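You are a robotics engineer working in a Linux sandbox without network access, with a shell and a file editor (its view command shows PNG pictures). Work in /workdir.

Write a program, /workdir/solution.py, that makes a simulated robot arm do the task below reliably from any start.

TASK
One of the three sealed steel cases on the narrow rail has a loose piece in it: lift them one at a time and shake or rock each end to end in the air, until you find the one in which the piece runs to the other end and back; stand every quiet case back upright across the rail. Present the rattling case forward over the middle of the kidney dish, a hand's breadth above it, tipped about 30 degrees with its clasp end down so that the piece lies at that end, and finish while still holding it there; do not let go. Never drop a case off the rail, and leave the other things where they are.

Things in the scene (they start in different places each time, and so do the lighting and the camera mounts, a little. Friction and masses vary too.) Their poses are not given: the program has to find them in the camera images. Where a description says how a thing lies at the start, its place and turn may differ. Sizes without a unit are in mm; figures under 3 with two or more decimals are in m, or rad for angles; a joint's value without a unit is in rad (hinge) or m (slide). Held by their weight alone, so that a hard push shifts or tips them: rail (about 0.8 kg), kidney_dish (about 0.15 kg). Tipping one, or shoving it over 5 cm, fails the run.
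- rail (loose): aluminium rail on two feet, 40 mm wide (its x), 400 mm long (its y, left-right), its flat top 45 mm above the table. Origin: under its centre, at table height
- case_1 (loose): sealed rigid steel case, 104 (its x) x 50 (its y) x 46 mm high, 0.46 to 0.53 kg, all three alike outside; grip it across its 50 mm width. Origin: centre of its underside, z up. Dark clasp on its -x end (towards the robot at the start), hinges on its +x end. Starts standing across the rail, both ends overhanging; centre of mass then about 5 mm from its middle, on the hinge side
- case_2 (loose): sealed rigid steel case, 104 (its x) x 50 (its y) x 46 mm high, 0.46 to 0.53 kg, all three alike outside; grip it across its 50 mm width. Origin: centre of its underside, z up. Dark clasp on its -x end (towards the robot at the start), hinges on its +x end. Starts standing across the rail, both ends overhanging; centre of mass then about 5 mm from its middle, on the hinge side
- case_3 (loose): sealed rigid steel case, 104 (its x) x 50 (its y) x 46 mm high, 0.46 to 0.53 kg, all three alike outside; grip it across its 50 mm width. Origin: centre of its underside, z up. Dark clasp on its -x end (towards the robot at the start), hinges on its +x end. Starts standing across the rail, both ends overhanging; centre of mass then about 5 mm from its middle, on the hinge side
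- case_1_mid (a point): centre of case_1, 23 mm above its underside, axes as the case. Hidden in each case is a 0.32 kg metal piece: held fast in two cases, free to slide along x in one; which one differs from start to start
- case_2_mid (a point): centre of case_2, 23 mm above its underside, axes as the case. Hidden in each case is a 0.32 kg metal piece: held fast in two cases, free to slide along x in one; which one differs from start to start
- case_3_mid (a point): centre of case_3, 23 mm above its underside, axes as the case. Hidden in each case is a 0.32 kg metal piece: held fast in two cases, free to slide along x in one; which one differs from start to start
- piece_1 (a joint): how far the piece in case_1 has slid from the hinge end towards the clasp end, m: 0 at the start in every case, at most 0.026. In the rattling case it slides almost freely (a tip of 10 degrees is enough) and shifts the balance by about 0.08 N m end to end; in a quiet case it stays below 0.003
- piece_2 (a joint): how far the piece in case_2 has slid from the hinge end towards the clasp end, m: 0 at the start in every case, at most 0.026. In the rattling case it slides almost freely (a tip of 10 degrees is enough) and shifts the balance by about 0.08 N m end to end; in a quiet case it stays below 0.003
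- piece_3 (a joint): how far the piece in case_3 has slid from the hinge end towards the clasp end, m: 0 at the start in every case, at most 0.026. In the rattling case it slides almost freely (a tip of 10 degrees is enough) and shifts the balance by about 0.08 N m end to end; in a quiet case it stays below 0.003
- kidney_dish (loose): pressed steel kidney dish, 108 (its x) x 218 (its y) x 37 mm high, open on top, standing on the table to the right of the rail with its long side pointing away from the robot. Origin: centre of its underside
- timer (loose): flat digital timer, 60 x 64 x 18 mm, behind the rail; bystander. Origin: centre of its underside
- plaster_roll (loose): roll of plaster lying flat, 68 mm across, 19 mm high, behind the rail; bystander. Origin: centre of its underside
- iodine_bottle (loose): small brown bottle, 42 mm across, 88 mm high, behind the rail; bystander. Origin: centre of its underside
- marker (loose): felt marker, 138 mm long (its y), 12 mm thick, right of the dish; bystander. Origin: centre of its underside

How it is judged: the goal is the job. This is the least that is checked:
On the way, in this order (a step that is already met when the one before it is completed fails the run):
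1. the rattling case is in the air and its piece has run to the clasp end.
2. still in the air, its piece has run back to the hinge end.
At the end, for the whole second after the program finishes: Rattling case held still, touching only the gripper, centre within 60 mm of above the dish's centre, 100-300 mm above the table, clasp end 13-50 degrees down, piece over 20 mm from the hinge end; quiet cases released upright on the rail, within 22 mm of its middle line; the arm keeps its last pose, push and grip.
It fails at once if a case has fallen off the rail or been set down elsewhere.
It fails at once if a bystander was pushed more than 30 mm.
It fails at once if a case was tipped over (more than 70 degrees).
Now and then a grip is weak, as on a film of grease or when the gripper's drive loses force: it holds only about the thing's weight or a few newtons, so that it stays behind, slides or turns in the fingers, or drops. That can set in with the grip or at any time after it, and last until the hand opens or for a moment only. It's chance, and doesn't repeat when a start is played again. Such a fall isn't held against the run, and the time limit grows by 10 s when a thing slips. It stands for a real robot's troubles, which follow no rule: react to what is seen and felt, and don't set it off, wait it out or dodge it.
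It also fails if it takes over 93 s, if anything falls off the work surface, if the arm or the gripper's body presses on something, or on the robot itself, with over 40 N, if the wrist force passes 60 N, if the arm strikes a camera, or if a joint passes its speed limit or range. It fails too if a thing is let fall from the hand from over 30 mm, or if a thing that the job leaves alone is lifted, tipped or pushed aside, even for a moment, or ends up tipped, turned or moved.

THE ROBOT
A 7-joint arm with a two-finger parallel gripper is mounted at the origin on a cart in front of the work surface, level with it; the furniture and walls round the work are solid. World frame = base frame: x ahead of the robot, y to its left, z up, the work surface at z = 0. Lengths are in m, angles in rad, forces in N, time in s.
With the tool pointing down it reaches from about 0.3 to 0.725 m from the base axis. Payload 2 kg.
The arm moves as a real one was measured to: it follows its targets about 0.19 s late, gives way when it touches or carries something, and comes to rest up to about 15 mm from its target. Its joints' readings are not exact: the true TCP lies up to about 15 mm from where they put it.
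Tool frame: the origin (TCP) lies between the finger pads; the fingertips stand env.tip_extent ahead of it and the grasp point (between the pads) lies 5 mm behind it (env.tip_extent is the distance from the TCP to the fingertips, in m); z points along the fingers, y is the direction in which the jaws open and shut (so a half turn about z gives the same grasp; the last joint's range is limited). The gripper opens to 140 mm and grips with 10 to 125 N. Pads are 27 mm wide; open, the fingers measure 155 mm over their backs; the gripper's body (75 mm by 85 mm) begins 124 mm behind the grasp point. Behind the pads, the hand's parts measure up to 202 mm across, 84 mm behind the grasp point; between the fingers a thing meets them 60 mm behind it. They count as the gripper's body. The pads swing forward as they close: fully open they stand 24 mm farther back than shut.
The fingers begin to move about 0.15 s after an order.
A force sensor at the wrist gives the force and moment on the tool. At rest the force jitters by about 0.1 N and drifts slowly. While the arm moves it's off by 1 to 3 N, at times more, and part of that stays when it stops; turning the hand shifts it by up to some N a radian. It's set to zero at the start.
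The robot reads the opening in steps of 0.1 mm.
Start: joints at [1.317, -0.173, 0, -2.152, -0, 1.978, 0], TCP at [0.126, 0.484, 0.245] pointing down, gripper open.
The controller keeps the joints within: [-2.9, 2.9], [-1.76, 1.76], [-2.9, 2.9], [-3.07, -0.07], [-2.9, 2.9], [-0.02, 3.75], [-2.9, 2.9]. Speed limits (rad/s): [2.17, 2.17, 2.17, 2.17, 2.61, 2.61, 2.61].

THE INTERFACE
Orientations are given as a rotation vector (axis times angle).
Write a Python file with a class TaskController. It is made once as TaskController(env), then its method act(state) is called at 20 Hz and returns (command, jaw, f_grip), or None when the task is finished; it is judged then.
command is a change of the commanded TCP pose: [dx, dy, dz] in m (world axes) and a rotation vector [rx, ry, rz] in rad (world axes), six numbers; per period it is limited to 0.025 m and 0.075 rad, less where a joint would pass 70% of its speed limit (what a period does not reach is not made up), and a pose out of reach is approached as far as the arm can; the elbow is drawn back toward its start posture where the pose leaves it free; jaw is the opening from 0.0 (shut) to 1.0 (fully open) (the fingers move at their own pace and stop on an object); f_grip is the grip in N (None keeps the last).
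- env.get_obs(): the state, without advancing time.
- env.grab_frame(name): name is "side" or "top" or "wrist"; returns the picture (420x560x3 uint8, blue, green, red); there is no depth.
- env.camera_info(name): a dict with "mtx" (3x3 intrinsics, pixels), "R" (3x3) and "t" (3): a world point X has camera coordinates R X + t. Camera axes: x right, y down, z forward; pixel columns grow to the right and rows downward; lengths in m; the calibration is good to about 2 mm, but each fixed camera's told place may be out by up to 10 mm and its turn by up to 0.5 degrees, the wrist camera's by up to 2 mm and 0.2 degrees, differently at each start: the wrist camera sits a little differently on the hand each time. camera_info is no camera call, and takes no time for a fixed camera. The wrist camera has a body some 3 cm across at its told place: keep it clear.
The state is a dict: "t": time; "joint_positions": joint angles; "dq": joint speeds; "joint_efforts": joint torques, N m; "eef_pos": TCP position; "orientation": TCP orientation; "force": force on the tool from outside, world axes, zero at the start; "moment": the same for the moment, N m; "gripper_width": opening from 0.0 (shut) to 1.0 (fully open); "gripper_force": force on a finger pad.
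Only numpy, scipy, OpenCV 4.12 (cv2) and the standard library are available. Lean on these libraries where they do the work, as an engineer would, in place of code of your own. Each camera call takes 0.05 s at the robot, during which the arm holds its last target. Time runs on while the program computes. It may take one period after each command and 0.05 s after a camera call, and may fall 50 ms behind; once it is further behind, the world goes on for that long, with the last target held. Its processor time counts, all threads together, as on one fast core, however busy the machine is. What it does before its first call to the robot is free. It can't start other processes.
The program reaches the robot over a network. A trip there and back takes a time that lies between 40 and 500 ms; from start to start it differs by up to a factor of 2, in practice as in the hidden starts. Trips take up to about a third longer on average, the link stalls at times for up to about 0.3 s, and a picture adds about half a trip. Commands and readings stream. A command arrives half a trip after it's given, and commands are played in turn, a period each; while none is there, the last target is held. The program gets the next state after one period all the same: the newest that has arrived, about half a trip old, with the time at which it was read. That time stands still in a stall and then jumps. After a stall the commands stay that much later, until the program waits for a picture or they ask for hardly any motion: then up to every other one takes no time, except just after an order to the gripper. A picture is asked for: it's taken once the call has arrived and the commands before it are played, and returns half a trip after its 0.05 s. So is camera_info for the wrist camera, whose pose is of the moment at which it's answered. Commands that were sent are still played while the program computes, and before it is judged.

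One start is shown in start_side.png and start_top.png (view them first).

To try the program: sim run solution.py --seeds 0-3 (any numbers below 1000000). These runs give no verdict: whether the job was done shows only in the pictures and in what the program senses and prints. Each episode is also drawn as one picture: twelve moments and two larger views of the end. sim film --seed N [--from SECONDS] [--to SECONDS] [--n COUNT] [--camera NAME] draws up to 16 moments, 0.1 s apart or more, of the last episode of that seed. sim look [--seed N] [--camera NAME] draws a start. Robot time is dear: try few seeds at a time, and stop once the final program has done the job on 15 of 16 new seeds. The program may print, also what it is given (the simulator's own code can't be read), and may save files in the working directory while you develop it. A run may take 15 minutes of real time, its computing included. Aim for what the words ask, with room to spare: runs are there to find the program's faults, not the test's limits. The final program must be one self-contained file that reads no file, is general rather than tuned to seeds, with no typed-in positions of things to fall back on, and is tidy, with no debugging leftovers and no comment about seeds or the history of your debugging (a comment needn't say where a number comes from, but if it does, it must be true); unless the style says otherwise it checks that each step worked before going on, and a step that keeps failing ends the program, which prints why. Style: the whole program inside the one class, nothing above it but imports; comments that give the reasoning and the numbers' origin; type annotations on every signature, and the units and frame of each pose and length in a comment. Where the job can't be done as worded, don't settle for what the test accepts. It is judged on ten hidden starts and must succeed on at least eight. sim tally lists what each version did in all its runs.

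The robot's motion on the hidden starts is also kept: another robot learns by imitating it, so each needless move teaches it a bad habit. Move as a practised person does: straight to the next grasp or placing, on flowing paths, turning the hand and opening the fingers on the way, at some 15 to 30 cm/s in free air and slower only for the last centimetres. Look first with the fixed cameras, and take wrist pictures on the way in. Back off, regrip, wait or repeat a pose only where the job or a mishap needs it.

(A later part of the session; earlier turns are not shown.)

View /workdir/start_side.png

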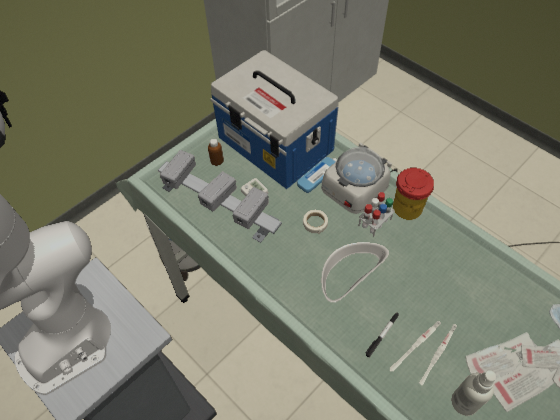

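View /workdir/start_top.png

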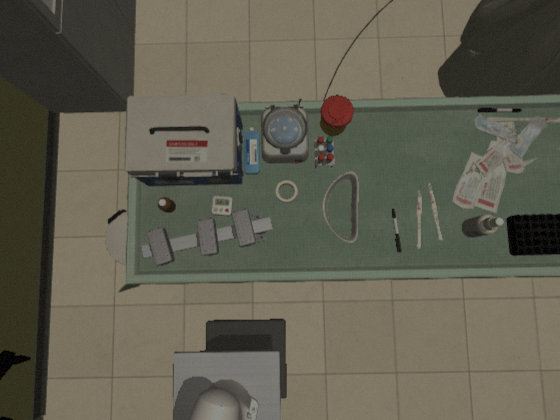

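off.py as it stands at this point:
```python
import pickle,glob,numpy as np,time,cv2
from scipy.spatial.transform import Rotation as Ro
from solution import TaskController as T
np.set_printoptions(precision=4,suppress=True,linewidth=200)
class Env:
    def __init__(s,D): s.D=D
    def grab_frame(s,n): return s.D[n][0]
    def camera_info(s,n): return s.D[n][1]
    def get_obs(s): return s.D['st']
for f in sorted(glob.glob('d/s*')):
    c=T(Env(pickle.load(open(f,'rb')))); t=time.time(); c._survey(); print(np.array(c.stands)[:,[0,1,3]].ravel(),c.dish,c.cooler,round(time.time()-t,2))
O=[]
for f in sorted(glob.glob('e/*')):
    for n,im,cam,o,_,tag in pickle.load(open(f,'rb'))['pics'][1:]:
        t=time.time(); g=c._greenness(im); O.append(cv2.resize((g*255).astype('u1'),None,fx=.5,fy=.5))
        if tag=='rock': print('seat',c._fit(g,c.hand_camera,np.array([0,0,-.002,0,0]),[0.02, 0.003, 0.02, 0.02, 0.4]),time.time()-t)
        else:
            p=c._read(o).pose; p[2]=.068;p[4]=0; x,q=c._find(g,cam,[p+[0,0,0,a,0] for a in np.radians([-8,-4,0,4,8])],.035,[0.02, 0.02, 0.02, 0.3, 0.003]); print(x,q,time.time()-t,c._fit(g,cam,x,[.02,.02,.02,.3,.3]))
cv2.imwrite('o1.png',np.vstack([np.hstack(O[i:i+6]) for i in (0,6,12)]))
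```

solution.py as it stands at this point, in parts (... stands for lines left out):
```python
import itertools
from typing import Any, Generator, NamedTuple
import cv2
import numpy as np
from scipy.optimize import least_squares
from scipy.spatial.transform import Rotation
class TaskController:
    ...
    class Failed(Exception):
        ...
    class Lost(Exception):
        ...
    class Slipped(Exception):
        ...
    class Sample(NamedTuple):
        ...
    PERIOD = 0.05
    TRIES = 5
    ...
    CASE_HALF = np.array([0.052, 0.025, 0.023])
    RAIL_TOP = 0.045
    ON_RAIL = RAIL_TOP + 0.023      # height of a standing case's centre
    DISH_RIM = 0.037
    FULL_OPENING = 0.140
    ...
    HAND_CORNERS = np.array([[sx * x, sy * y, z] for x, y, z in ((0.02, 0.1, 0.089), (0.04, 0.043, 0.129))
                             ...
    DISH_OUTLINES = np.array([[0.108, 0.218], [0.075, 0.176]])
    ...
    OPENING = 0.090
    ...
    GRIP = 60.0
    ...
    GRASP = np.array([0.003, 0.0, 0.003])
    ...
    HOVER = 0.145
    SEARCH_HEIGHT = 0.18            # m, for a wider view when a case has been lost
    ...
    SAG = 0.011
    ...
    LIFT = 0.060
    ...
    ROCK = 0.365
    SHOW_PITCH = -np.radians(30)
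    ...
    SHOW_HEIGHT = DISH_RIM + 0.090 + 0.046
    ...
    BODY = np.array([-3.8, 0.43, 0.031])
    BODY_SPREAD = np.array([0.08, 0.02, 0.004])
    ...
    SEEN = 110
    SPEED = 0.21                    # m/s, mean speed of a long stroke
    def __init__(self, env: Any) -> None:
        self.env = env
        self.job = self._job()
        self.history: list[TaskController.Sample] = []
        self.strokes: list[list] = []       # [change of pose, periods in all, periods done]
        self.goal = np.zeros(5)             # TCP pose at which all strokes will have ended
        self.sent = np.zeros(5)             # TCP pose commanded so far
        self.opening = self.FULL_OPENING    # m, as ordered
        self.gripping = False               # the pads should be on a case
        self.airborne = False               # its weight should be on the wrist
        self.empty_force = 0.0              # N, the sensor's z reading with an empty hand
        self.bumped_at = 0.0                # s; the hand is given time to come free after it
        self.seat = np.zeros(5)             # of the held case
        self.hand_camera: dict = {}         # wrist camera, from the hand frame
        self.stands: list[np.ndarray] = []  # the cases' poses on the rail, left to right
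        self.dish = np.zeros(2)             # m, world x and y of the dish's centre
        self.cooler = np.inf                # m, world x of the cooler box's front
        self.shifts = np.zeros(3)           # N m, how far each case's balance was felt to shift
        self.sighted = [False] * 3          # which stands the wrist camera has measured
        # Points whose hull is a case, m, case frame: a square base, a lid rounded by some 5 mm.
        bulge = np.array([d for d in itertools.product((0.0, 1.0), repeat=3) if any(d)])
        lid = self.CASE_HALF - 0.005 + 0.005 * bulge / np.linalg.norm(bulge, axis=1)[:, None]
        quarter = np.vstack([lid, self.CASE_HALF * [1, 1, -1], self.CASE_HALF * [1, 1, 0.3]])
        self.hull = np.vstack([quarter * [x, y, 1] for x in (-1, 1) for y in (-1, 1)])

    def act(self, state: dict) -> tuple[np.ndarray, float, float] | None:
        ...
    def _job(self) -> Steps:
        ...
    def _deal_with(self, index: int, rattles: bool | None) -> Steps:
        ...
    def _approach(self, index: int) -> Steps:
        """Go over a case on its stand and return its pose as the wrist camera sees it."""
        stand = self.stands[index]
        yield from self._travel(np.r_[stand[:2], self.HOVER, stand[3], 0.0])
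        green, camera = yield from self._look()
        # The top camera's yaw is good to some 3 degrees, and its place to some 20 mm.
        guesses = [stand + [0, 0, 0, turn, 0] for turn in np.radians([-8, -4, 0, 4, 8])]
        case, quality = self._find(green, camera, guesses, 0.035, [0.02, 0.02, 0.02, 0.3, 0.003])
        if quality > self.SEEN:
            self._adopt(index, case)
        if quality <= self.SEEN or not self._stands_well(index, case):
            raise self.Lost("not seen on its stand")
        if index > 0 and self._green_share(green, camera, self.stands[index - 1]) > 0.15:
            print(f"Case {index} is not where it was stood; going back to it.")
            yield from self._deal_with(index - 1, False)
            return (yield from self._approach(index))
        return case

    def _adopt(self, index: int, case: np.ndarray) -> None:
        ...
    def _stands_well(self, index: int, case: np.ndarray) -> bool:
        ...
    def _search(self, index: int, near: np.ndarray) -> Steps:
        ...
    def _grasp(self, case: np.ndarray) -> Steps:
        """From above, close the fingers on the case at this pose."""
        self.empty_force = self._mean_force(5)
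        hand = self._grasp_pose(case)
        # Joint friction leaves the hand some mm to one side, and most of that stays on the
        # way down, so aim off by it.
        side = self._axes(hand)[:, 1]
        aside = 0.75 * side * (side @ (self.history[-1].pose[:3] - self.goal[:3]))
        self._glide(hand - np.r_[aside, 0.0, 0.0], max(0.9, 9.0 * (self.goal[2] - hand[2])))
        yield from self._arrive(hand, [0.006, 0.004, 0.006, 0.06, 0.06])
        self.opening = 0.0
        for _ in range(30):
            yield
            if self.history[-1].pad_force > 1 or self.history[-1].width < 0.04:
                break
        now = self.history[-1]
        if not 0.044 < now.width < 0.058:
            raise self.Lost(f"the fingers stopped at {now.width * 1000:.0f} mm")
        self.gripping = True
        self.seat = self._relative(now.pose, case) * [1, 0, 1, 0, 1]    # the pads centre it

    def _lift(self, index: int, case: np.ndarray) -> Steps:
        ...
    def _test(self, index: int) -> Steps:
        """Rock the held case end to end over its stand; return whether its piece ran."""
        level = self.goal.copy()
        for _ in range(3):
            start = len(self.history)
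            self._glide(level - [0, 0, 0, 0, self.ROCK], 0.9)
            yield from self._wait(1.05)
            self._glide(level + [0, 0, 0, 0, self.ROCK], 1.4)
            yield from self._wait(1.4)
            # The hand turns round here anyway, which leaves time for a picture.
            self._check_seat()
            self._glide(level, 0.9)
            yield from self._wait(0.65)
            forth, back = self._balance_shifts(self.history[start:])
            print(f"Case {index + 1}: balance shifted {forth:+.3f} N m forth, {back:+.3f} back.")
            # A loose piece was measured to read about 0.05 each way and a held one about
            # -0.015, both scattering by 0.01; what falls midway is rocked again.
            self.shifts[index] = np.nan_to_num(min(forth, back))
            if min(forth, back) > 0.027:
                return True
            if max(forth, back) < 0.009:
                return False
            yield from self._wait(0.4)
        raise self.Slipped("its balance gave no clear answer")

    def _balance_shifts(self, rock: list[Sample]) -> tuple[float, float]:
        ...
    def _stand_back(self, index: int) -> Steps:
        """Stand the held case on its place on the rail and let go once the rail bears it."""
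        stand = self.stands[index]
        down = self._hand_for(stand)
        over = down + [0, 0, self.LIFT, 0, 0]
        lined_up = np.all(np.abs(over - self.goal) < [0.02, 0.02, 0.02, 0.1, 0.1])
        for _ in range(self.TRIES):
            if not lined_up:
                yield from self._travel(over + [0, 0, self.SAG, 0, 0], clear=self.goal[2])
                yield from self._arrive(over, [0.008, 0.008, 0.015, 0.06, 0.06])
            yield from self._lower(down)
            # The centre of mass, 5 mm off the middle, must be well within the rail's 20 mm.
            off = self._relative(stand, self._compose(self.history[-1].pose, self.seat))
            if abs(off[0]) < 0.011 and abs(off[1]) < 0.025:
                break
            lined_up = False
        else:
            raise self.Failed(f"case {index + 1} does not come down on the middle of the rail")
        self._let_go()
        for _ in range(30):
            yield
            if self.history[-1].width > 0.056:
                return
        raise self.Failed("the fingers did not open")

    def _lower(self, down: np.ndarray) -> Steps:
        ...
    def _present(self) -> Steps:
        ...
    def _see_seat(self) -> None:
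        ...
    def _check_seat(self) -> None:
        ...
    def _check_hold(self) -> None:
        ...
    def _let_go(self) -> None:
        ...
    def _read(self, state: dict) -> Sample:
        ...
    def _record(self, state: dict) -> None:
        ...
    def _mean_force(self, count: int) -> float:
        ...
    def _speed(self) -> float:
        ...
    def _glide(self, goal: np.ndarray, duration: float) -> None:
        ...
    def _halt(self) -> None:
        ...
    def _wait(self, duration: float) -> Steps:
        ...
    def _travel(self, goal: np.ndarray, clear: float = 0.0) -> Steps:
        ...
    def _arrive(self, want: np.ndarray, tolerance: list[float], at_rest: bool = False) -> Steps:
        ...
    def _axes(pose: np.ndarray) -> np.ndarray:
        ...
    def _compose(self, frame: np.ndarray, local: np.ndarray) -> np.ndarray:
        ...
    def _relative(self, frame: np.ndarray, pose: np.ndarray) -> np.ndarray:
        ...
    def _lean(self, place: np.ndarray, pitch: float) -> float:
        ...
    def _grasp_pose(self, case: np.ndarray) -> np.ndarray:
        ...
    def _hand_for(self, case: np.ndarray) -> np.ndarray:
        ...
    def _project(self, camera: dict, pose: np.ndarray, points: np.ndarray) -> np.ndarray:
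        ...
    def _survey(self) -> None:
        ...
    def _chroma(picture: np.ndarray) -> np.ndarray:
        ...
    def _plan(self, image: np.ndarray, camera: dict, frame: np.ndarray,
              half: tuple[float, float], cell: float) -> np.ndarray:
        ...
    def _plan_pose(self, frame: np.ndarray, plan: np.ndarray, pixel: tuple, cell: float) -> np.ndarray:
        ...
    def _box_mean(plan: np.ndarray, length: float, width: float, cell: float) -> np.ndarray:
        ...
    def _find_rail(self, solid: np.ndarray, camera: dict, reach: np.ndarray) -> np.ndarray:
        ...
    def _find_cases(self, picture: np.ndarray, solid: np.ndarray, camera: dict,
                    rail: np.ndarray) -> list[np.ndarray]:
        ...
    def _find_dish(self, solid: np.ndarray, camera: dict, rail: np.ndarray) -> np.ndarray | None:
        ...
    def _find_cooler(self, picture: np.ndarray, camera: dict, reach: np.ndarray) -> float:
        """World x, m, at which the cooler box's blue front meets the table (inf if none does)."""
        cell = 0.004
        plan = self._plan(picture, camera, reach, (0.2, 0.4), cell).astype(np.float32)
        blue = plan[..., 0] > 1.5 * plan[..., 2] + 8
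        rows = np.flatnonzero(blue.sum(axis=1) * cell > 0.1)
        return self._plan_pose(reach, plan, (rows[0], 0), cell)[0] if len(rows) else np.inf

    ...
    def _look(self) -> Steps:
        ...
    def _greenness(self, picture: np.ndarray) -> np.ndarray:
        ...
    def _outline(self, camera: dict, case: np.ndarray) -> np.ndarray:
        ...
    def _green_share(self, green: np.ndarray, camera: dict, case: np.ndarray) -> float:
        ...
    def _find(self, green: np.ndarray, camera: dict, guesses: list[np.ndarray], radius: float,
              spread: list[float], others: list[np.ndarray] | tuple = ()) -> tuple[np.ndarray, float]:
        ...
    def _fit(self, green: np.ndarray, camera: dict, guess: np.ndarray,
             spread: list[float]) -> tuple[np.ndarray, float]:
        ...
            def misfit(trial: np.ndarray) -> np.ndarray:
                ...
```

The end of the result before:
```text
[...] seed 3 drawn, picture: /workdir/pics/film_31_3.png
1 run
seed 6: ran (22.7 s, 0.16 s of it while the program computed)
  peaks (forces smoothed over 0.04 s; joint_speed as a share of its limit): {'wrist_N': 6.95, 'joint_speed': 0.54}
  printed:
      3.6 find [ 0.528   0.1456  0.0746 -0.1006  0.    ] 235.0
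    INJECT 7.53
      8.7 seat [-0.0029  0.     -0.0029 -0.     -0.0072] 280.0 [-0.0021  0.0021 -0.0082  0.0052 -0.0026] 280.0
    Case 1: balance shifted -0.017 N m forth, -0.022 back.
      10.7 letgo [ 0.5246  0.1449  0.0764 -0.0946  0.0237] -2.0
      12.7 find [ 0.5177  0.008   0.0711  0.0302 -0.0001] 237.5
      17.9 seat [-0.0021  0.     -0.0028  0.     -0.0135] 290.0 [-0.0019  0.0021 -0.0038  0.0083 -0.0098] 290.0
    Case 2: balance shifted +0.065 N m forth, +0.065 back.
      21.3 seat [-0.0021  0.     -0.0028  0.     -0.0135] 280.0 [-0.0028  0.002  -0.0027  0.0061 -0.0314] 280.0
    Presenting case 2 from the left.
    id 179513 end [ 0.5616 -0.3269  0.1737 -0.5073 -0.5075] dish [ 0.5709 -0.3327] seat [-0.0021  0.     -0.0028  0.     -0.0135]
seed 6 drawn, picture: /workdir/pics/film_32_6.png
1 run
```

```bash
cd /workdir; python3 - <<'E'
s=open('solution.py').read()
def rep(a,b):
    global s
    assert s.count(a)==1,(a,s.count(a)); s=s.replace(a,b)
rep("if max(forth, back) < 0.009:","if max(forth, back) < 0.009 and abs(forth - back) < 0.025:")
rep("""        if index > 0 and self._green_share(green, camera, self.stands[index - 1]) > 0.15:
            print(f"Case {index} is not where it was stood; going back to it.")
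            yield from self._deal_with(index - 1, False)
""","""        # The same picture shows whether the case before it has stayed where it was stood.
        stood, self.stood = self.stood, None
        if stood not in (None, index) and self._green_share(green, camera, self.stands[stood]) > 0.15:
            print(f"Case {stood + 1} is not where it was stood; going back to it.")
            yield from self._deal_with(stood, False)
""")
rep("""does not come down on the middle of the rail")
        self._let_go()
""","""does not come down on the middle of the rail")
        self._let_go()
        self.stood = index
""")
rep("""        self.sighted = [""","""        self.stood: int | None = None       # the case last stood back, until it has been checked
        self.sighted = [""")
rep("""        # Joint friction leaves the hand some mm to one side, and most of that stays on the
        # way down, so aim off by it.
        side = self._axes(hand)[:, 1]
        aside = 0.75 * side * (side @ (self.history[-1].pose[:3] - self.goal[:3]))
""","""        # The hand has come to rest some mm off its goal. Sideways and in height most of that
        # stays on the way down, so aim off by it.
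        off = self._relative(self.goal, self.history[-1].pose)[:3]
        aside = self._axes(self.goal) @ (off * [0.0, 0.75, 0.75])
""")
rep("plan[..., 0] > 1.5 * plan[..., 2] + 8","plan[..., 0] > 1.5 * plan[..., 2] + 3")
open('solution.py','w').write(s)
E
python3 off.py | head -10| cut -c75-; python3 -c "
import pickle,glob,numpy as np
from solution import TaskController as T
im,cam=pickle.load(open(glob.glob('d/s6*')[0],'rb'))['top']
p=T(None)._plan(im,cam,np.array([.52,0,0,0,0]),(.2,.4),.004); print(p[84:101,135])"; cat solution.py; awk 'length>100' solution.py
```

```text
[ 0.5572 -0.2731] 0.672 0.13
[ 0.5609 -0.341 ] 0.66 0.12
[ 0.5618 -0.3124] 0.664 0.11
[ 0.5194 -0.3227] 0.676 0.11
[ 0.512  -0.4024] 0.664 0.11
[ 0.5543 -0.3429] 0.656 0.11
[ 0.5641 -0.3285] inf 0.09
[ 0.5392 -0.4225] 0.668 0.09
[ 0.5412 -0.4444] 0.668 0.1
[ 0.5435 -0.3379] 0.676 0.1
[[ 82  89  80]
 [ 67  69  61]
 [ 46  43  36]
 [ 49  52  49]
 [ 53  56  55]
 [ 43  44  43]
 [ 29  28  25]
 [ 37  31  28]
 [ 45  40  38]
 [ 64  64  64]
 [ 69  70  69]
 [ 61  62  60]
 [ 61  65  64]
 [ 65  71  73]
 [ 93  98 100]
 [110 115 114]
 [111 115 116]]
import itertools
from typing import Any, Generator, NamedTuple

import cv2
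import numpy as np
from scipy.optimize import least_squares
from scipy.spatial.transform import Rotation


class TaskController:
    """Rock the cases one by one, find the one that rattles and present it over the dish.

    The top camera gives the layout, the wrist camera each grasp and the case's seat in the
    fingers, and the wrist moment tells whether the piece ran.

    Lengths are in m, angles in rad, forces in N, times in s. A *pose* is the array
    [x, y, z, yaw, pitch] of a case's centre or of the TCP, turned by Rz(yaw) Ry(pitch): x runs
    from clasp to hinges, and a negative pitch puts the clasp end down. Poses are in the world
    frame unless said otherwise. The *hand frame* is the tool frame turned half about its x, so
    that it has the axes of a case that is held square; a *seat* is a case's pose in that frame.
    A *camera* is a dict like camera_info's, whose R and t start from the frame of the poses.
    The job is one generator that yields once per control period.
    """

    Steps = Generator[None, None, Any]

    class Failed(Exception):
        """The job cannot be finished."""

    class Lost(Exception):
        """The case is not between the fingers."""

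    class Slipped(Exception):
        """The case is between the fingers, but not held as it should be."""

    class Sample(NamedTuple):
        t: float            # s, when it was read
        pose: np.ndarray    # of the TCP
        force_z: float      # N, world frame, upwards
        push: float         # N, size of the whole force
        moment: float       # N m about the hand's y; positive pushes the hinge end down
        width: float        # m between the pads
        pad_force: float    # N

    PERIOD = 0.05
    TRIES = 5

    # Sizes from the task's description, m.
    CASE_HALF = np.array([0.052, 0.025, 0.023])
    RAIL_TOP = 0.045
    ON_RAIL = RAIL_TOP + 0.023      # height of a standing case's centre
    DISH_RIM = 0.037
    FULL_OPENING = 0.140
    # Corners of the finger links and of the gripper's body, hand frame.
    HAND_CORNERS = np.array([[sx * x, sy * y, z] for x, y, z in ((0.02, 0.1, 0.089), (0.04, 0.043, 0.129))
                             for sx in (-1, 1) for sy in (-1, 1)])
    # The dish's rim as given, and its floor as the top camera shows it; that one serves when
    # another thing touches the rim in the picture.
    DISH_OUTLINES = np.array([[0.108, 0.218], [0.075, 0.176]])

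    # 20 mm of room each side of a case; its neighbours stand some 55 mm off or more.
    OPENING = 0.090
    # Twelve times the case's weight, so that pad friction also bears its turning moment.
    GRIP = 60.0
    # TCP in the case's frame, m: near the centre of mass, fingertips some 13 mm above the rail.
    GRASP = np.array([0.003, 0.0, 0.003])
    # TCP height, m, from which the wrist camera sees a whole case between the fingers.
    HOVER = 0.145
    SEARCH_HEIGHT = 0.18            # m, for a wider view when a case has been lost
    # The arm was measured to sag about 11 mm under a case.
    SAG = 0.011
    # m above its stand at which a case is rocked: its low end stays some 40 mm above the rail.
    LIFT = 0.060
    # The arm stops about 0.03 rad short of these: 19 degrees, where 10 move the piece. More
    # towards the hinge would bring the hand close to the cooler box behind the rail.
    ROCK = 0.365
    SHOW_PITCH = -np.radians(30)
    # Centre height, m: the tipped case reaches 46 mm lower, leaving a hand's breadth (90 mm).
    SHOW_HEIGHT = DISH_RIM + 0.090 + 0.046
    # Wrist moment of the hand with a case, as measured, and how much that varies: N m per
    # sine of pitch, per m/s^2 along the hand's x and per rad/s^2 of pitch.
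    BODY = np.array([-3.8, 0.43, 0.031])
    BODY_SPREAD = np.array([0.08, 0.02, 0.004])
    # Pixels of a case's outline that must lie on edges for it to count as seen; a case on
    # its stand was measured to give about twice as many.
    SEEN = 110
    SPEED = 0.21                    # m/s, mean speed of a long stroke

    def __init__(self, env: Any) -> None:
        self.env = env
        self.job = self._job()
        self.history: list[TaskController.Sample] = []
        self.strokes: list[list] = []       # [change of pose, periods in all, periods done]
        self.goal = np.zeros(5)             # TCP pose at which all strokes will have ended
        self.sent = np.zeros(5)             # TCP pose commanded so far
        self.opening = self.FULL_OPENING    # m, as ordered
        self.gripping = False               # the pads should be on a case
        self.airborne = False               # its weight should be on the wrist
        self.empty_force = 0.0              # N, the sensor's z reading with an empty hand
        self.bumped_at = 0.0                # s; the hand is given time to come free after it
        self.seat = np.zeros(5)             # of the held case
        self.hand_camera: dict = {}         # wrist camera, from the hand frame
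        self.stands: list[np.ndarray] = []  # the cases' poses on the rail, left to right
        self.dish = np.zeros(2)             # m, world x and y of the dish's centre
        self.cooler = np.inf                # m, world x of the cooler box's front
        self.shifts = np.zeros(3)           # N m, how far each case's balance was felt to shift
        self.stood: int | None = None       # the case last stood back, until it has been checked
        self.sighted = [False] * 3          # which stands the wrist camera has measured
        # Points whose hull is a case, m, case frame: a square base, a lid rounded by some 5 mm.
        bulge = np.array([d for d in itertools.product((0.0, 1.0), repeat=3) if any(d)])
        lid = self.CASE_HALF - 0.005 + 0.005 * bulge / np.linalg.norm(bulge, axis=1)[:, None]
        quarter = np.vstack([lid, self.CASE_HALF * [1, 1, -1], self.CASE_HALF * [1, 1, 0.3]])
        self.hull = np.vstack([quarter * [x, y, 1] for x in (-1, 1) for y in (-1, 1)])

    def act(self, state: dict) -> tuple[np.ndarray, float, float] | None:
        if not self.history:
            self.goal = self._read(state).pose
            self.sent = self.goal.copy()
        self._record(state)
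        try:
            next(self.job)
        except StopIteration:
            return None
        except self.Failed as why:
            print(f"Giving up: {why}")
            return None
        target = self.goal.copy()
        for stroke in self.strokes:
            stroke[2] += 1
            u = stroke[2] / stroke[1]
            target -= stroke[0] * (1 - u ** 3 * (10 - 15 * u + 6 * u * u))    # minimum jerk
        self.strokes = [s for s in self.strokes if s[2] < s[1]]
        turn = Rotation.from_matrix(self._axes(target) @ self._axes(self.sent).T).as_rotvec()
        command = np.r_[target[:3] - self.sent[:3], turn]
        self.sent = target
        return command, self.opening / self.FULL_OPENING, self.GRIP

    # ---------------------------------------------------------------- the job

    def _job(self) -> Steps:
        self._survey()
        # The arm starts on the left and the dish is on the right, so work from left to right.
        for index in range(3):
            if (yield from self._deal_with(index, None)):
                return
        # One of them must have been misjudged: try the likeliest once more.
        if (yield from self._deal_with(int(self.shifts.argmax()), None)):
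            return
        raise self.Failed("none of the three cases rattled")

    def _deal_with(self, index: int, rattles: bool | None) -> Steps:
        """Test a case, unless `rattles` is known, and present it (True) or stand it back."""
        lost_at = None
        for _ in range(self.TRIES):
            try:
                if self.gripping:
                    yield from self._wait(0.2)
                    self._see_seat()
                    yield from self._stand_back(index)
                if lost_at is None:
                    case = yield from self._approach(index)
                else:
                    case = yield from self._search(index, lost_at)
                    lost_at = None
                if rattles is False and self._stands_well(index, case):
                    return False
                yield from self._grasp(case)
                yield from self._lift(index, case)
                if rattles is None:
                    rattles = yield from self._test(index)
                if rattles:
                    yield from self._present()
                    print(f"Presenting case {index + 1} from the left.")
                else:
                    yield from self._stand_back(index)
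                return rattles
            except self.Slipped as why:
                print(f"Case {index + 1}: {why}; standing it on the rail to grip it afresh.")
                self._halt()
                self.airborne = False
            except self.Lost as why:
                print(f"Case {index + 1}: {why}; looking for it.")
                held = [s for s in self.history[-20:] if s.width > 0.045 and s.pad_force > 1]
                if held:
                    lost_at = held[-1].pose
                elif lost_at is None:
                    lost_at = self.goal
                self._halt()
                self._let_go()
        raise self.Failed(f"case {index + 1} got away {self.TRIES} times")

    def _approach(self, index: int) -> Steps:
        """Go over a case on its stand and return its pose as the wrist camera sees it."""
        stand = self.stands[index]
        yield from self._travel(np.r_[stand[:2], self.HOVER, stand[3], 0.0])
        green, camera = yield from self._look()
        # The top camera's yaw is good to some 3 degrees, and its place to some 20 mm.
        guesses = [stand + [0, 0, 0, turn, 0] for turn in np.radians([-8, -4, 0, 4, 8])]
        case, quality = self._find(green, camera, guesses, 0.035, [0.02, 0.02, 0.02, 0.3, 0.003])
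        if quality > self.SEEN:
            self._adopt(index, case)
        if quality <= self.SEEN or not self._stands_well(index, case):
            raise self.Lost("not seen on its stand")
        # The same picture shows whether the case before it has stayed where it was stood.
        stood, self.stood = self.stood, None
        if stood not in (None, index) and self._green_share(green, camera, self.stands[stood]) > 0.15:
            print(f"Case {stood + 1} is not where it was stood; going back to it.")
            yield from self._deal_with(stood, False)
            return (yield from self._approach(index))
        return case

    def _adopt(self, index: int, case: np.ndarray) -> None:
        """Take the first close sight of a case as its stand. What the top camera and the joint
        readings were out by there also holds, roughly, for all that is not yet seen closely."""
        if self.sighted[index] or abs(case[2] - self.ON_RAIL) > 0.02 or abs(case[4]) > 0.12:
            return
        error = case[:2] - self.stands[index][:2]
        for later in self.stands[index + 1:]:
            later[:2] += error
        self.dish += error
        self.cooler += error[0]
        self.stands[index] = np.r_[case[:4], 0.0]
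        self.sighted[index] = True

    def _stands_well(self, index: int, case: np.ndarray) -> bool:
        """Whether a case's pose is level, across the rail and within 10 mm of its stand's line."""
        off = self._relative(self.stands[index], case)
        return bool(np.all(np.abs(off) < [0.010, 0.03, 0.008, 0.3, 0.12]))

    def _search(self, index: int, near: np.ndarray) -> Steps:
        """Find a case that left the hand at the TCP pose `near`, go over it, return its pose."""
        stand = self.stands[index]
        others = [s for i, s in enumerate(self.stands) if i != index]
        spread = [0.02, 0.02, 0.003, 0.2, 0.04]
        # Centre heights and pitches at which it may rest: on the rail, or with an edge on the
        # table, be it flat, leaning on something or on end.
        pitches = np.radians([0, *range(15, 91, 15), *range(-15, -90, -15)])
        heights = self.CASE_HALF[0] * np.abs(np.sin(pitches)) + self.CASE_HALF[2] * np.cos(pitches)
        rests = [(stand[2], 0.0), *zip(heights + stand[2] - self.ON_RAIL, pitches)]
        # The fingers hide part of each view, so there are two more to the sides.
        for left in (0.0, -0.08, 0.08):
            place = near[:2] + [0.0, left]
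            yield from self._travel(np.r_[place, self.SEARCH_HEIGHT, near[3], 0.0])
            green, camera = yield from self._look()
            guesses = [np.r_[place, z, near[3] + turn, pitch] for z, pitch in rests
                       for turn in np.radians(np.arange(-60, 61, 10))]
            case, quality = self._find(green, camera, guesses, 0.11, spread, others)
            if quality > 0.7 * self.SEEN:
                break
        else:
            raise self.Failed(f"case {index + 1} is nowhere to be seen")
        self._adopt(index, case)
        if self._stands_well(index, case):
            return case
        if abs(case[3] - stand[3]) > np.radians(75):
            raise self.Failed(f"case {index + 1} lies sideways, with no telling its clasp end")
        # Look again from straight over it, so that no finger hides a part.
        hand = self._grasp_pose(case)
        yield from self._travel(np.r_[hand[:2], max(self.HOVER, hand[2] + 0.09), hand[3], min(0.0, hand[4])])
        green, camera = yield from self._look()
        guesses = [np.r_[case[:2], z, case[3] + turn, pitch] for z, pitch in rests
                   for turn in np.radians([-14, -7, 0, 7, 14])]
        case, quality = self._find(green, camera, guesses, 0.04, spread, others)
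        if quality < self.SEEN:
            raise self.Lost("it is not where it seemed to lie")
        # On end it looks alike either way up, but it tips off the rail's near side clasp first.
        if abs(case[4]) > 1.4 and case[4] * self._relative(stand, case)[0] < 0:
            case[4] -= np.copysign(np.pi, case[4])
        return case

    def _grasp(self, case: np.ndarray) -> Steps:
        """From above, close the fingers on the case at this pose."""
        self.empty_force = self._mean_force(5)
        hand = self._grasp_pose(case)
        # The hand has come to rest some mm off its goal. Sideways and in height most of that
        # stays on the way down, so aim off by it.
        off = self._relative(self.goal, self.history[-1].pose)[:3]
< truncated lines 305-637 >
...mera, rail)
            if len(self.stands) == 3 and dish is not None:
                self.dish = dish
                self.cooler = self._find_cooler(picture, camera, reach)
                self.opening = self.OPENING
                return
        raise self.Failed("the top camera does not show three cases and the dish")

    @staticmethod
    def _chroma(picture: np.ndarray) -> np.ndarray:
        """How green each pixel is. The cloth is green and steel is not, in light or shadow."""
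        blue, green, red = cv2.split(cv2.GaussianBlur(picture.astype(np.float32), (0, 0), 0.75))
        return (green - (blue + red) / 2) / (blue + green + red + 20)

    def _plan(self, image: np.ndarray, camera: dict, frame: np.ndarray,
              half: tuple[float, float], cell: float) -> np.ndarray:
        """Resample an image on the xy plane of the pose `frame`: rows along its x, columns
        along its y, `half` m each way from its origin, `cell` m a pixel."""
        rows, columns = np.round(np.array(half) / cell).astype(int)
        x, y, _ = self._axes(frame).T * cell
        warp = camera["R"] @ np.c_[y, x, frame[:3] - rows * x - columns * y]
        warp[:, 2] += camera["t"]
        return cv2.warpPerspective(image, camera["mtx"] @ warp, (2 * columns + 1, 2 * rows + 1),
                                   flags=cv2.INTER_LINEAR | cv2.WARP_INVERSE_MAP,
                                   borderMode=cv2.BORDER_REPLICATE)

    def _plan_pose(self, frame: np.ndarray, plan: np.ndarray, pixel: tuple, cell: float) -> np.ndarray:
        """The pose at the (row, column) of a plan that was made on `frame`."""
        local = (np.array(pixel) - np.array(plan.shape[:2]) // 2) * cell
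        return self._compose(frame, np.r_[local, 0.0, 0.0, 0.0])

    @staticmethod
    def _box_mean(plan: np.ndarray, length: float, width: float, cell: float) -> np.ndarray:
        """Mean over a box round each pixel of a plan, `length` m along x and `width` m along y."""
        return cv2.blur(plan, (round(width / cell / 2) * 2 + 1, round(length / cell / 2) * 2 + 1))

    def _find_rail(self, solid: np.ndarray, camera: dict, reach: np.ndarray) -> np.ndarray:
        """Pose of the rail's top: the best 40 x 400 mm bar with mostly cloth on both flanks."""
        cell, found = 0.004, []
        for yaw in np.radians(np.arange(-30, 31, 1.5)):
            frame = reach + [0, 0, self.RAIL_TOP, yaw, 0]
            plan = self._plan(solid, camera, frame, (0.26, 0.56), cell)
            bar = self._box_mean(plan, 0.032, 0.4, cell)
            flank = round(0.04 / cell)
            score = bar - np.maximum(np.roll(bar, flank, 0), np.roll(bar, -flank, 0))
            score += bar - self._box_mean(plan, 0.032, 0.44, cell)
            score = score[15:-15, 55:-55]       # where bar and flanks lie wholly on the plan
            _, best, _, (column, row) = cv2.minMaxLoc(score)
            found.append((best, self._plan_pose(frame, score, (row, column), cell)))
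        return max(found, key=lambda f: f[0])[1]

    def _find_cases(self, picture: np.ndarray, solid: np.ndarray, camera: dict,
                    rail: np.ndarray) -> list[np.ndarray]:
        """Poses of the cases on the rail, left to right: plain lids with an edge on all sides."""
        cell, found = 0.002, []
        layers = np.dstack([np.log(picture.astype(np.float32).mean(axis=2) + 15), solid])
        for turn in np.radians(np.arange(-16, 17, 2)):
            frame = rail + [0, 0, 2 * self.CASE_HALF[2], turn, 0]
            plan = self._plan(layers, camera, frame, (0.14, 0.26), cell)
            # A step of 8 % a pixel counts as a full edge, so that shadows do not outweigh it.
            along, across = (np.minimum(np.abs(g) / 0.08, 1) for g in np.gradient(plan[..., 0]))
            ends = self._box_mean(along, 0.002, 0.042, cell)
            sides = self._box_mean(across, 0.096, 0.002, cell)
            rows, columns = (self.CASE_HALF[:2] / cell + 0.01).astype(int)
            score = sum(np.roll(ends, s * rows, 0) + np.roll(sides, s * columns, 1)
                        for s in (-1, 1)) / 4
            score += 2 * self._box_mean(plan[..., 1], 0.1, 0.046, cell)
            score -= self._box_mean(plan[..., 1], 0.12, 0.066, cell)
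            score -= self._box_mean(np.maximum(along, across), 0.09, 0.036, cell)
            # Cases were measured to score 1.6 or more, anything else about 1 at most.
            peaks = (score > 1.25) & (score == cv2.dilate(score, np.ones((15, 15))))
            found += [(score[p], self._plan_pose(frame, plan, p, cell)) for p in zip(*np.nonzero(peaks))]
        cases = []
        for _, lid in sorted(found, key=lambda f: -f[0]):
            on_rail = np.all(np.abs(self._relative(rail, lid)[:2]) < [0.03, 0.2])
            if on_rail and all(np.linalg.norm(lid[:2] - c[:2]) > 0.06 for c in cases):
                cases.append(lid - [0, 0, self.CASE_HALF[2], 0, 0])
        return sorted(cases[:3], key=lambda c: -c[1])

    def _find_dish(self, solid: np.ndarray, camera: dict, rail: np.ndarray) -> np.ndarray | None:
        """World x and y, m, of the outline right of the rail that has the dish's size."""
        cell, found = 0.003, []
        frame = np.array([rail[0], rail[1] - 0.42, self.DISH_RIM, 0.0, 0.0])
        plan = self._plan(solid, camera, frame, (0.3, 0.35), cell)
        mask = cv2.morphologyEx((plan > 0.5).astype(np.uint8), cv2.MORPH_CLOSE, np.ones((3, 3)))
        for outline in cv2.findContours(mask, cv2.RETR_LIST, cv2.CHAIN_APPROX_SIMPLE)[0]:
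            (column, row), size, _ = cv2.minAreaRect(outline)
            misfit = np.abs(np.sort(size) * cell - self.DISH_OUTLINES).sum(axis=1).min()
            if misfit < 0.025:
                found.append((misfit, self._plan_pose(frame, plan, (row, column), cell)[:2]))
        return min(found, key=lambda f: f[0])[1] if found else None

    def _find_cooler(self, picture: np.ndarray, camera: dict, reach: np.ndarray) -> float:
        """World x, m, at which the cooler box's blue front meets the table (inf if none does)."""
        cell = 0.004
        plan = self._plan(picture, camera, reach, (0.2, 0.4), cell).astype(np.float32)
        blue = plan[..., 0] > 1.5 * plan[..., 2] + 3
        rows = np.flatnonzero(blue.sum(axis=1) * cell > 0.1)
        return self._plan_pose(reach, plan, (rows[0], 0), cell)[0] if len(rows) else np.inf

    # ---------------------------------------------------------------- the wrist camera

    def _look(self) -> Steps:
        """Take a wrist picture as the arm runs out; return its greenness and world camera."""
        yield from self._wait(0.2)
        picture = self.env.grab_frame("wrist")
        state = self.env.get_obs()
        self._record(state)
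        axes = Rotation.from_rotvec(state["orientation"]).as_matrix() * [1, -1, -1]
        turn = self.hand_camera["R"] @ axes.T
        return self._greenness(picture), {"mtx": self.hand_camera["mtx"], "R": turn,
                                          "t": self.hand_camera["t"] - turn @ state["eef_pos"]}

    def _greenness(self, picture: np.ndarray) -> np.ndarray:
        """1 on the cloth, 0 on steel, and 0.5 for 'unknown' on the black fingers."""
        chroma = self._chroma(picture)
        bright = cv2.blur(cv2.cvtColor(picture, cv2.COLOR_BGR2GRAY), (3, 3))
        dark = bright < 0.16 * np.percentile(bright[::4, ::4], 75)
        cloth = np.percentile(chroma[::4, ::4][~dark[::4, ::4]], 80)
        green = np.clip((chroma / cloth - 0.25) / 0.6, 0, 1).astype(np.float32)
        green[dark] = 0.5
        return green

    def _outline(self, camera: dict, case: np.ndarray) -> np.ndarray:
        """The pixel polygon that a case covers at this pose."""
        return cv2.convexHull(self._project(camera, case, self.hull).astype(np.float32))[:, 0]

    def _green_share(self, green: np.ndarray, camera: dict, case: np.ndarray) -> float:
        """The share of cloth in what can be seen of the place of a case at this pose."""
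        mask = np.zeros(green.shape, np.uint8)
        cv2.fillConvexPoly(mask, self._outline(camera, case).round().astype(np.int32), 1)
        return float(np.sum(green[mask > 0] > 0.75) / max(1, mask.sum()))

    def _find(self, green: np.ndarray, camera: dict, guesses: list[np.ndarray], radius: float,
              spread: list[float], others: list[np.ndarray] | tuple = ()) -> tuple[np.ndarray, float]:
        """The case pose that best explains a picture, and the quality of its fit.

        Each guess is slid up to `radius` m over the picture as a template, steel inside and
        cloth round it, and the best few are fitted. Places of the poses `others` are left out.
        """
        shrink, pad, found = 3, 100, []
        small = cv2.resize(green, None, fx=1 / shrink, fy=1 / shrink, interpolation=cv2.INTER_AREA)
        small = cv2.copyMakeBorder(small, pad, pad, pad, pad, cv2.BORDER_CONSTANT, value=0.5)
        eye = -camera["R"].T @ camera["t"]
        for guess in guesses:
            outline = (self._outline(camera, guess) / shrink).round().astype(np.int32) + pad
            corner = outline.min(axis=0) - 4
            inside = np.zeros((outline.max(axis=0) + 5 - corner)[::-1], np.float32)
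            cv2.fillConvexPoly(inside, outline - corner, 1)
            ring = cv2.dilate(inside, np.ones((7, 7))) - inside
            slide = int(radius * camera["mtx"][0, 0] / np.linalg.norm(guess[:3] - eye) / shrink)
            left, top = np.maximum(corner - slide, 0)
            window = small[top:max(0, corner[1] + inside.shape[0] + slide),
                           left:max(0, corner[0] + inside.shape[1] + slide)]
            if np.any(np.less(window.shape, inside.shape)):
                continue
            score = cv2.matchTemplate(window, ring / ring.sum() - 2 * inside / inside.sum(), cv2.TM_CCORR)
            _, best, _, place = cv2.minMaxLoc(score)
            pixel = self._project(camera, guess, np.zeros((1, 3)))[0] \
                + (np.add(place, (left, top)) - corner) * shrink
            ray = camera["R"].T @ np.linalg.solve(camera["mtx"], np.r_[pixel, 1.0])
            pose = np.r_[eye + ray * (guess[2] - eye[2]) / ray[2], guess[3:]]
            if all(np.linalg.norm(pose[:2] - other[:2]) > 0.04 for other in others):
                found.append((best, pose))
        found.sort(key=lambda f: -f[0])
        fits = [self._fit(green, camera, pose, spread) for _, pose in found[:4 + len(guesses) // 10]]
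        # A small tilt hardly shows in an outline, so a tilted pose has to earn its place.
        return max(fits, key=lambda f: f[1] - min(30.0, 150 * abs(f[0][4])), default=(guesses[0], 0.0))

    def _fit(self, green: np.ndarray, camera: dict, guess: np.ndarray,
             spread: list[float]) -> tuple[np.ndarray, float]:
        """Fit a case's outline to the steel-to-cloth edges near a guessed pose; its known size
        gives the depth. `spread` is how far the guess may be out. Returns the pose and its
        quality: the pixels of outline that lie on such an edge, less those that lie on cloth."""
        pose, spacing = guess, 2.5  # pixels between the points tried along the outline
        for reach in (10, 6, 4):    # pixels searched each side of the outline
            pixels = self._project(camera, pose, self.hull)
            ring = cv2.convexHull(pixels.astype(np.float32), returnPoints=False)[:, 0]
            points, normals = [], []
            for a, b in zip(ring, np.roll(ring, -1)):
                side = pixels[b] - pixels[a]
                length = np.hypot(*side)
                if length > 15:
                    share = np.linspace(0.03, 0.97, min(100, int(length / spacing)))[:, None]
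                    points.append(self.hull[a] + share * (self.hull[b] - self.hull[a]))
                    normals.append(np.tile([side[1], -side[0]] / length, (len(share), 1)))
            if not points:
                return guess, 0.0
            points, normals = np.concatenate(points), np.concatenate(normals)
            on_line = self._project(camera, pose, points)
            steps = np.arange(-reach - 3, reach + 3.1, 0.5)
            probes = (on_line[:, None] + steps[:, None] * normals[:, None]).astype(np.float32)
            profile = cv2.remap(green, probes[..., 0], probes[..., 1], cv2.INTER_LINEAR, borderValue=0.5)
            rise = cv2.filter2D(profile, -1, np.sign(np.arange(-6.0, 7.0))[None] / 6)[:, 6:-6]
            peak = rise.argmax(axis=1)
            seen = (rise.max(axis=1) > 0.55) & (peak > 0) & (peak < rise.shape[1] - 1)
            edges = (on_line + steps[6:-6][peak][:, None] * normals)[seen]

            def misfit(trial: np.ndarray) -> np.ndarray:
                gaps = ((self._project(camera, trial, points[seen]) - edges) * normals[seen]).sum(axis=1)
                return np.r_[gaps, np.repeat((trial - guess) / spread, 4)]

            fit = least_squares(misfit, pose, loss="soft_l1" if reach == 10 else "cauchy", f_scale=reach / 6,
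                                x_scale=[0.001, 0.001, 0.003, 0.02, 0.03], max_nfev=12,
                                bounds=(guess - 3 * np.array(spread), guess + 3 * np.array(spread)))
            pose = fit.x
        on_edge = np.sum(np.abs(fit.fun[:len(edges)]) < 1.3)
        on_cloth = np.sum(profile[:, :6].mean(axis=1) > 0.75)
        return pose, spacing * float(on_edge - on_cloth)
    HAND_CORNERS = np.array([[sx * x, sy * y, z] for x, y, z in ((0.02, 0.1, 0.089), (0.04, 0.043, 0.129))
        if stood not in (None, index) and self._green_share(green, camera, self.stands[stood]) > 0.15:
        yield from self._travel(np.r_[hand[:2], max(self.HOVER, hand[2] + 0.09), hand[3], min(0.0, hand[4])])
        if min(before.sum(), between.sum(), after.sum()) < 3 or min(-pitch[low], pitch[high]) < 0.25:
            if self._speed() < 0.03 and min(s.force_z for s in self.history[-3:]) > self.empty_force - 2.5:
        _, unmoved = self._fit(green, self.hand_camera, self.seat, [0.001, 0.003, 0.0015, 0.02, 0.015])
    def _plan_pose(self, frame: np.ndarray, plan: np.ndarray, pixel: tuple, cell: float) -> np.ndarray:
            found += [(score[p], self._plan_pose(frame, plan, p, cell)) for p in zip(*np.nonzero(peaks))]
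              spread: list[float], others: list[np.ndarray] | tuple = ()) -> tuple[np.ndarray, float]:
            score = cv2.matchTemplate(window, ring / ring.sum() - 2 * inside / inside.sum(), cv2.TM_CCORR)
        fits = [self._fit(green, camera, pose, spread) for _, pose in found[:4 + len(guesses) // 10]]
        return max(fits, key=lambda f: f[1] - min(30.0, 150 * abs(f[0][4])), default=(guesses[0], 0.0))
            profile = cv2.remap(green, probes[..., 0], probes[..., 1], cv2.INTER_LINEAR, borderValue=0.5)
                gaps = ((self._project(camera, trial, points[seen]) - edges) * normals[seen]).sum(axis=1)
            fit = least_squares(misfit, pose, loss="soft_l1" if reach == 10 else "cauchy", f_scale=reach / 6,
```

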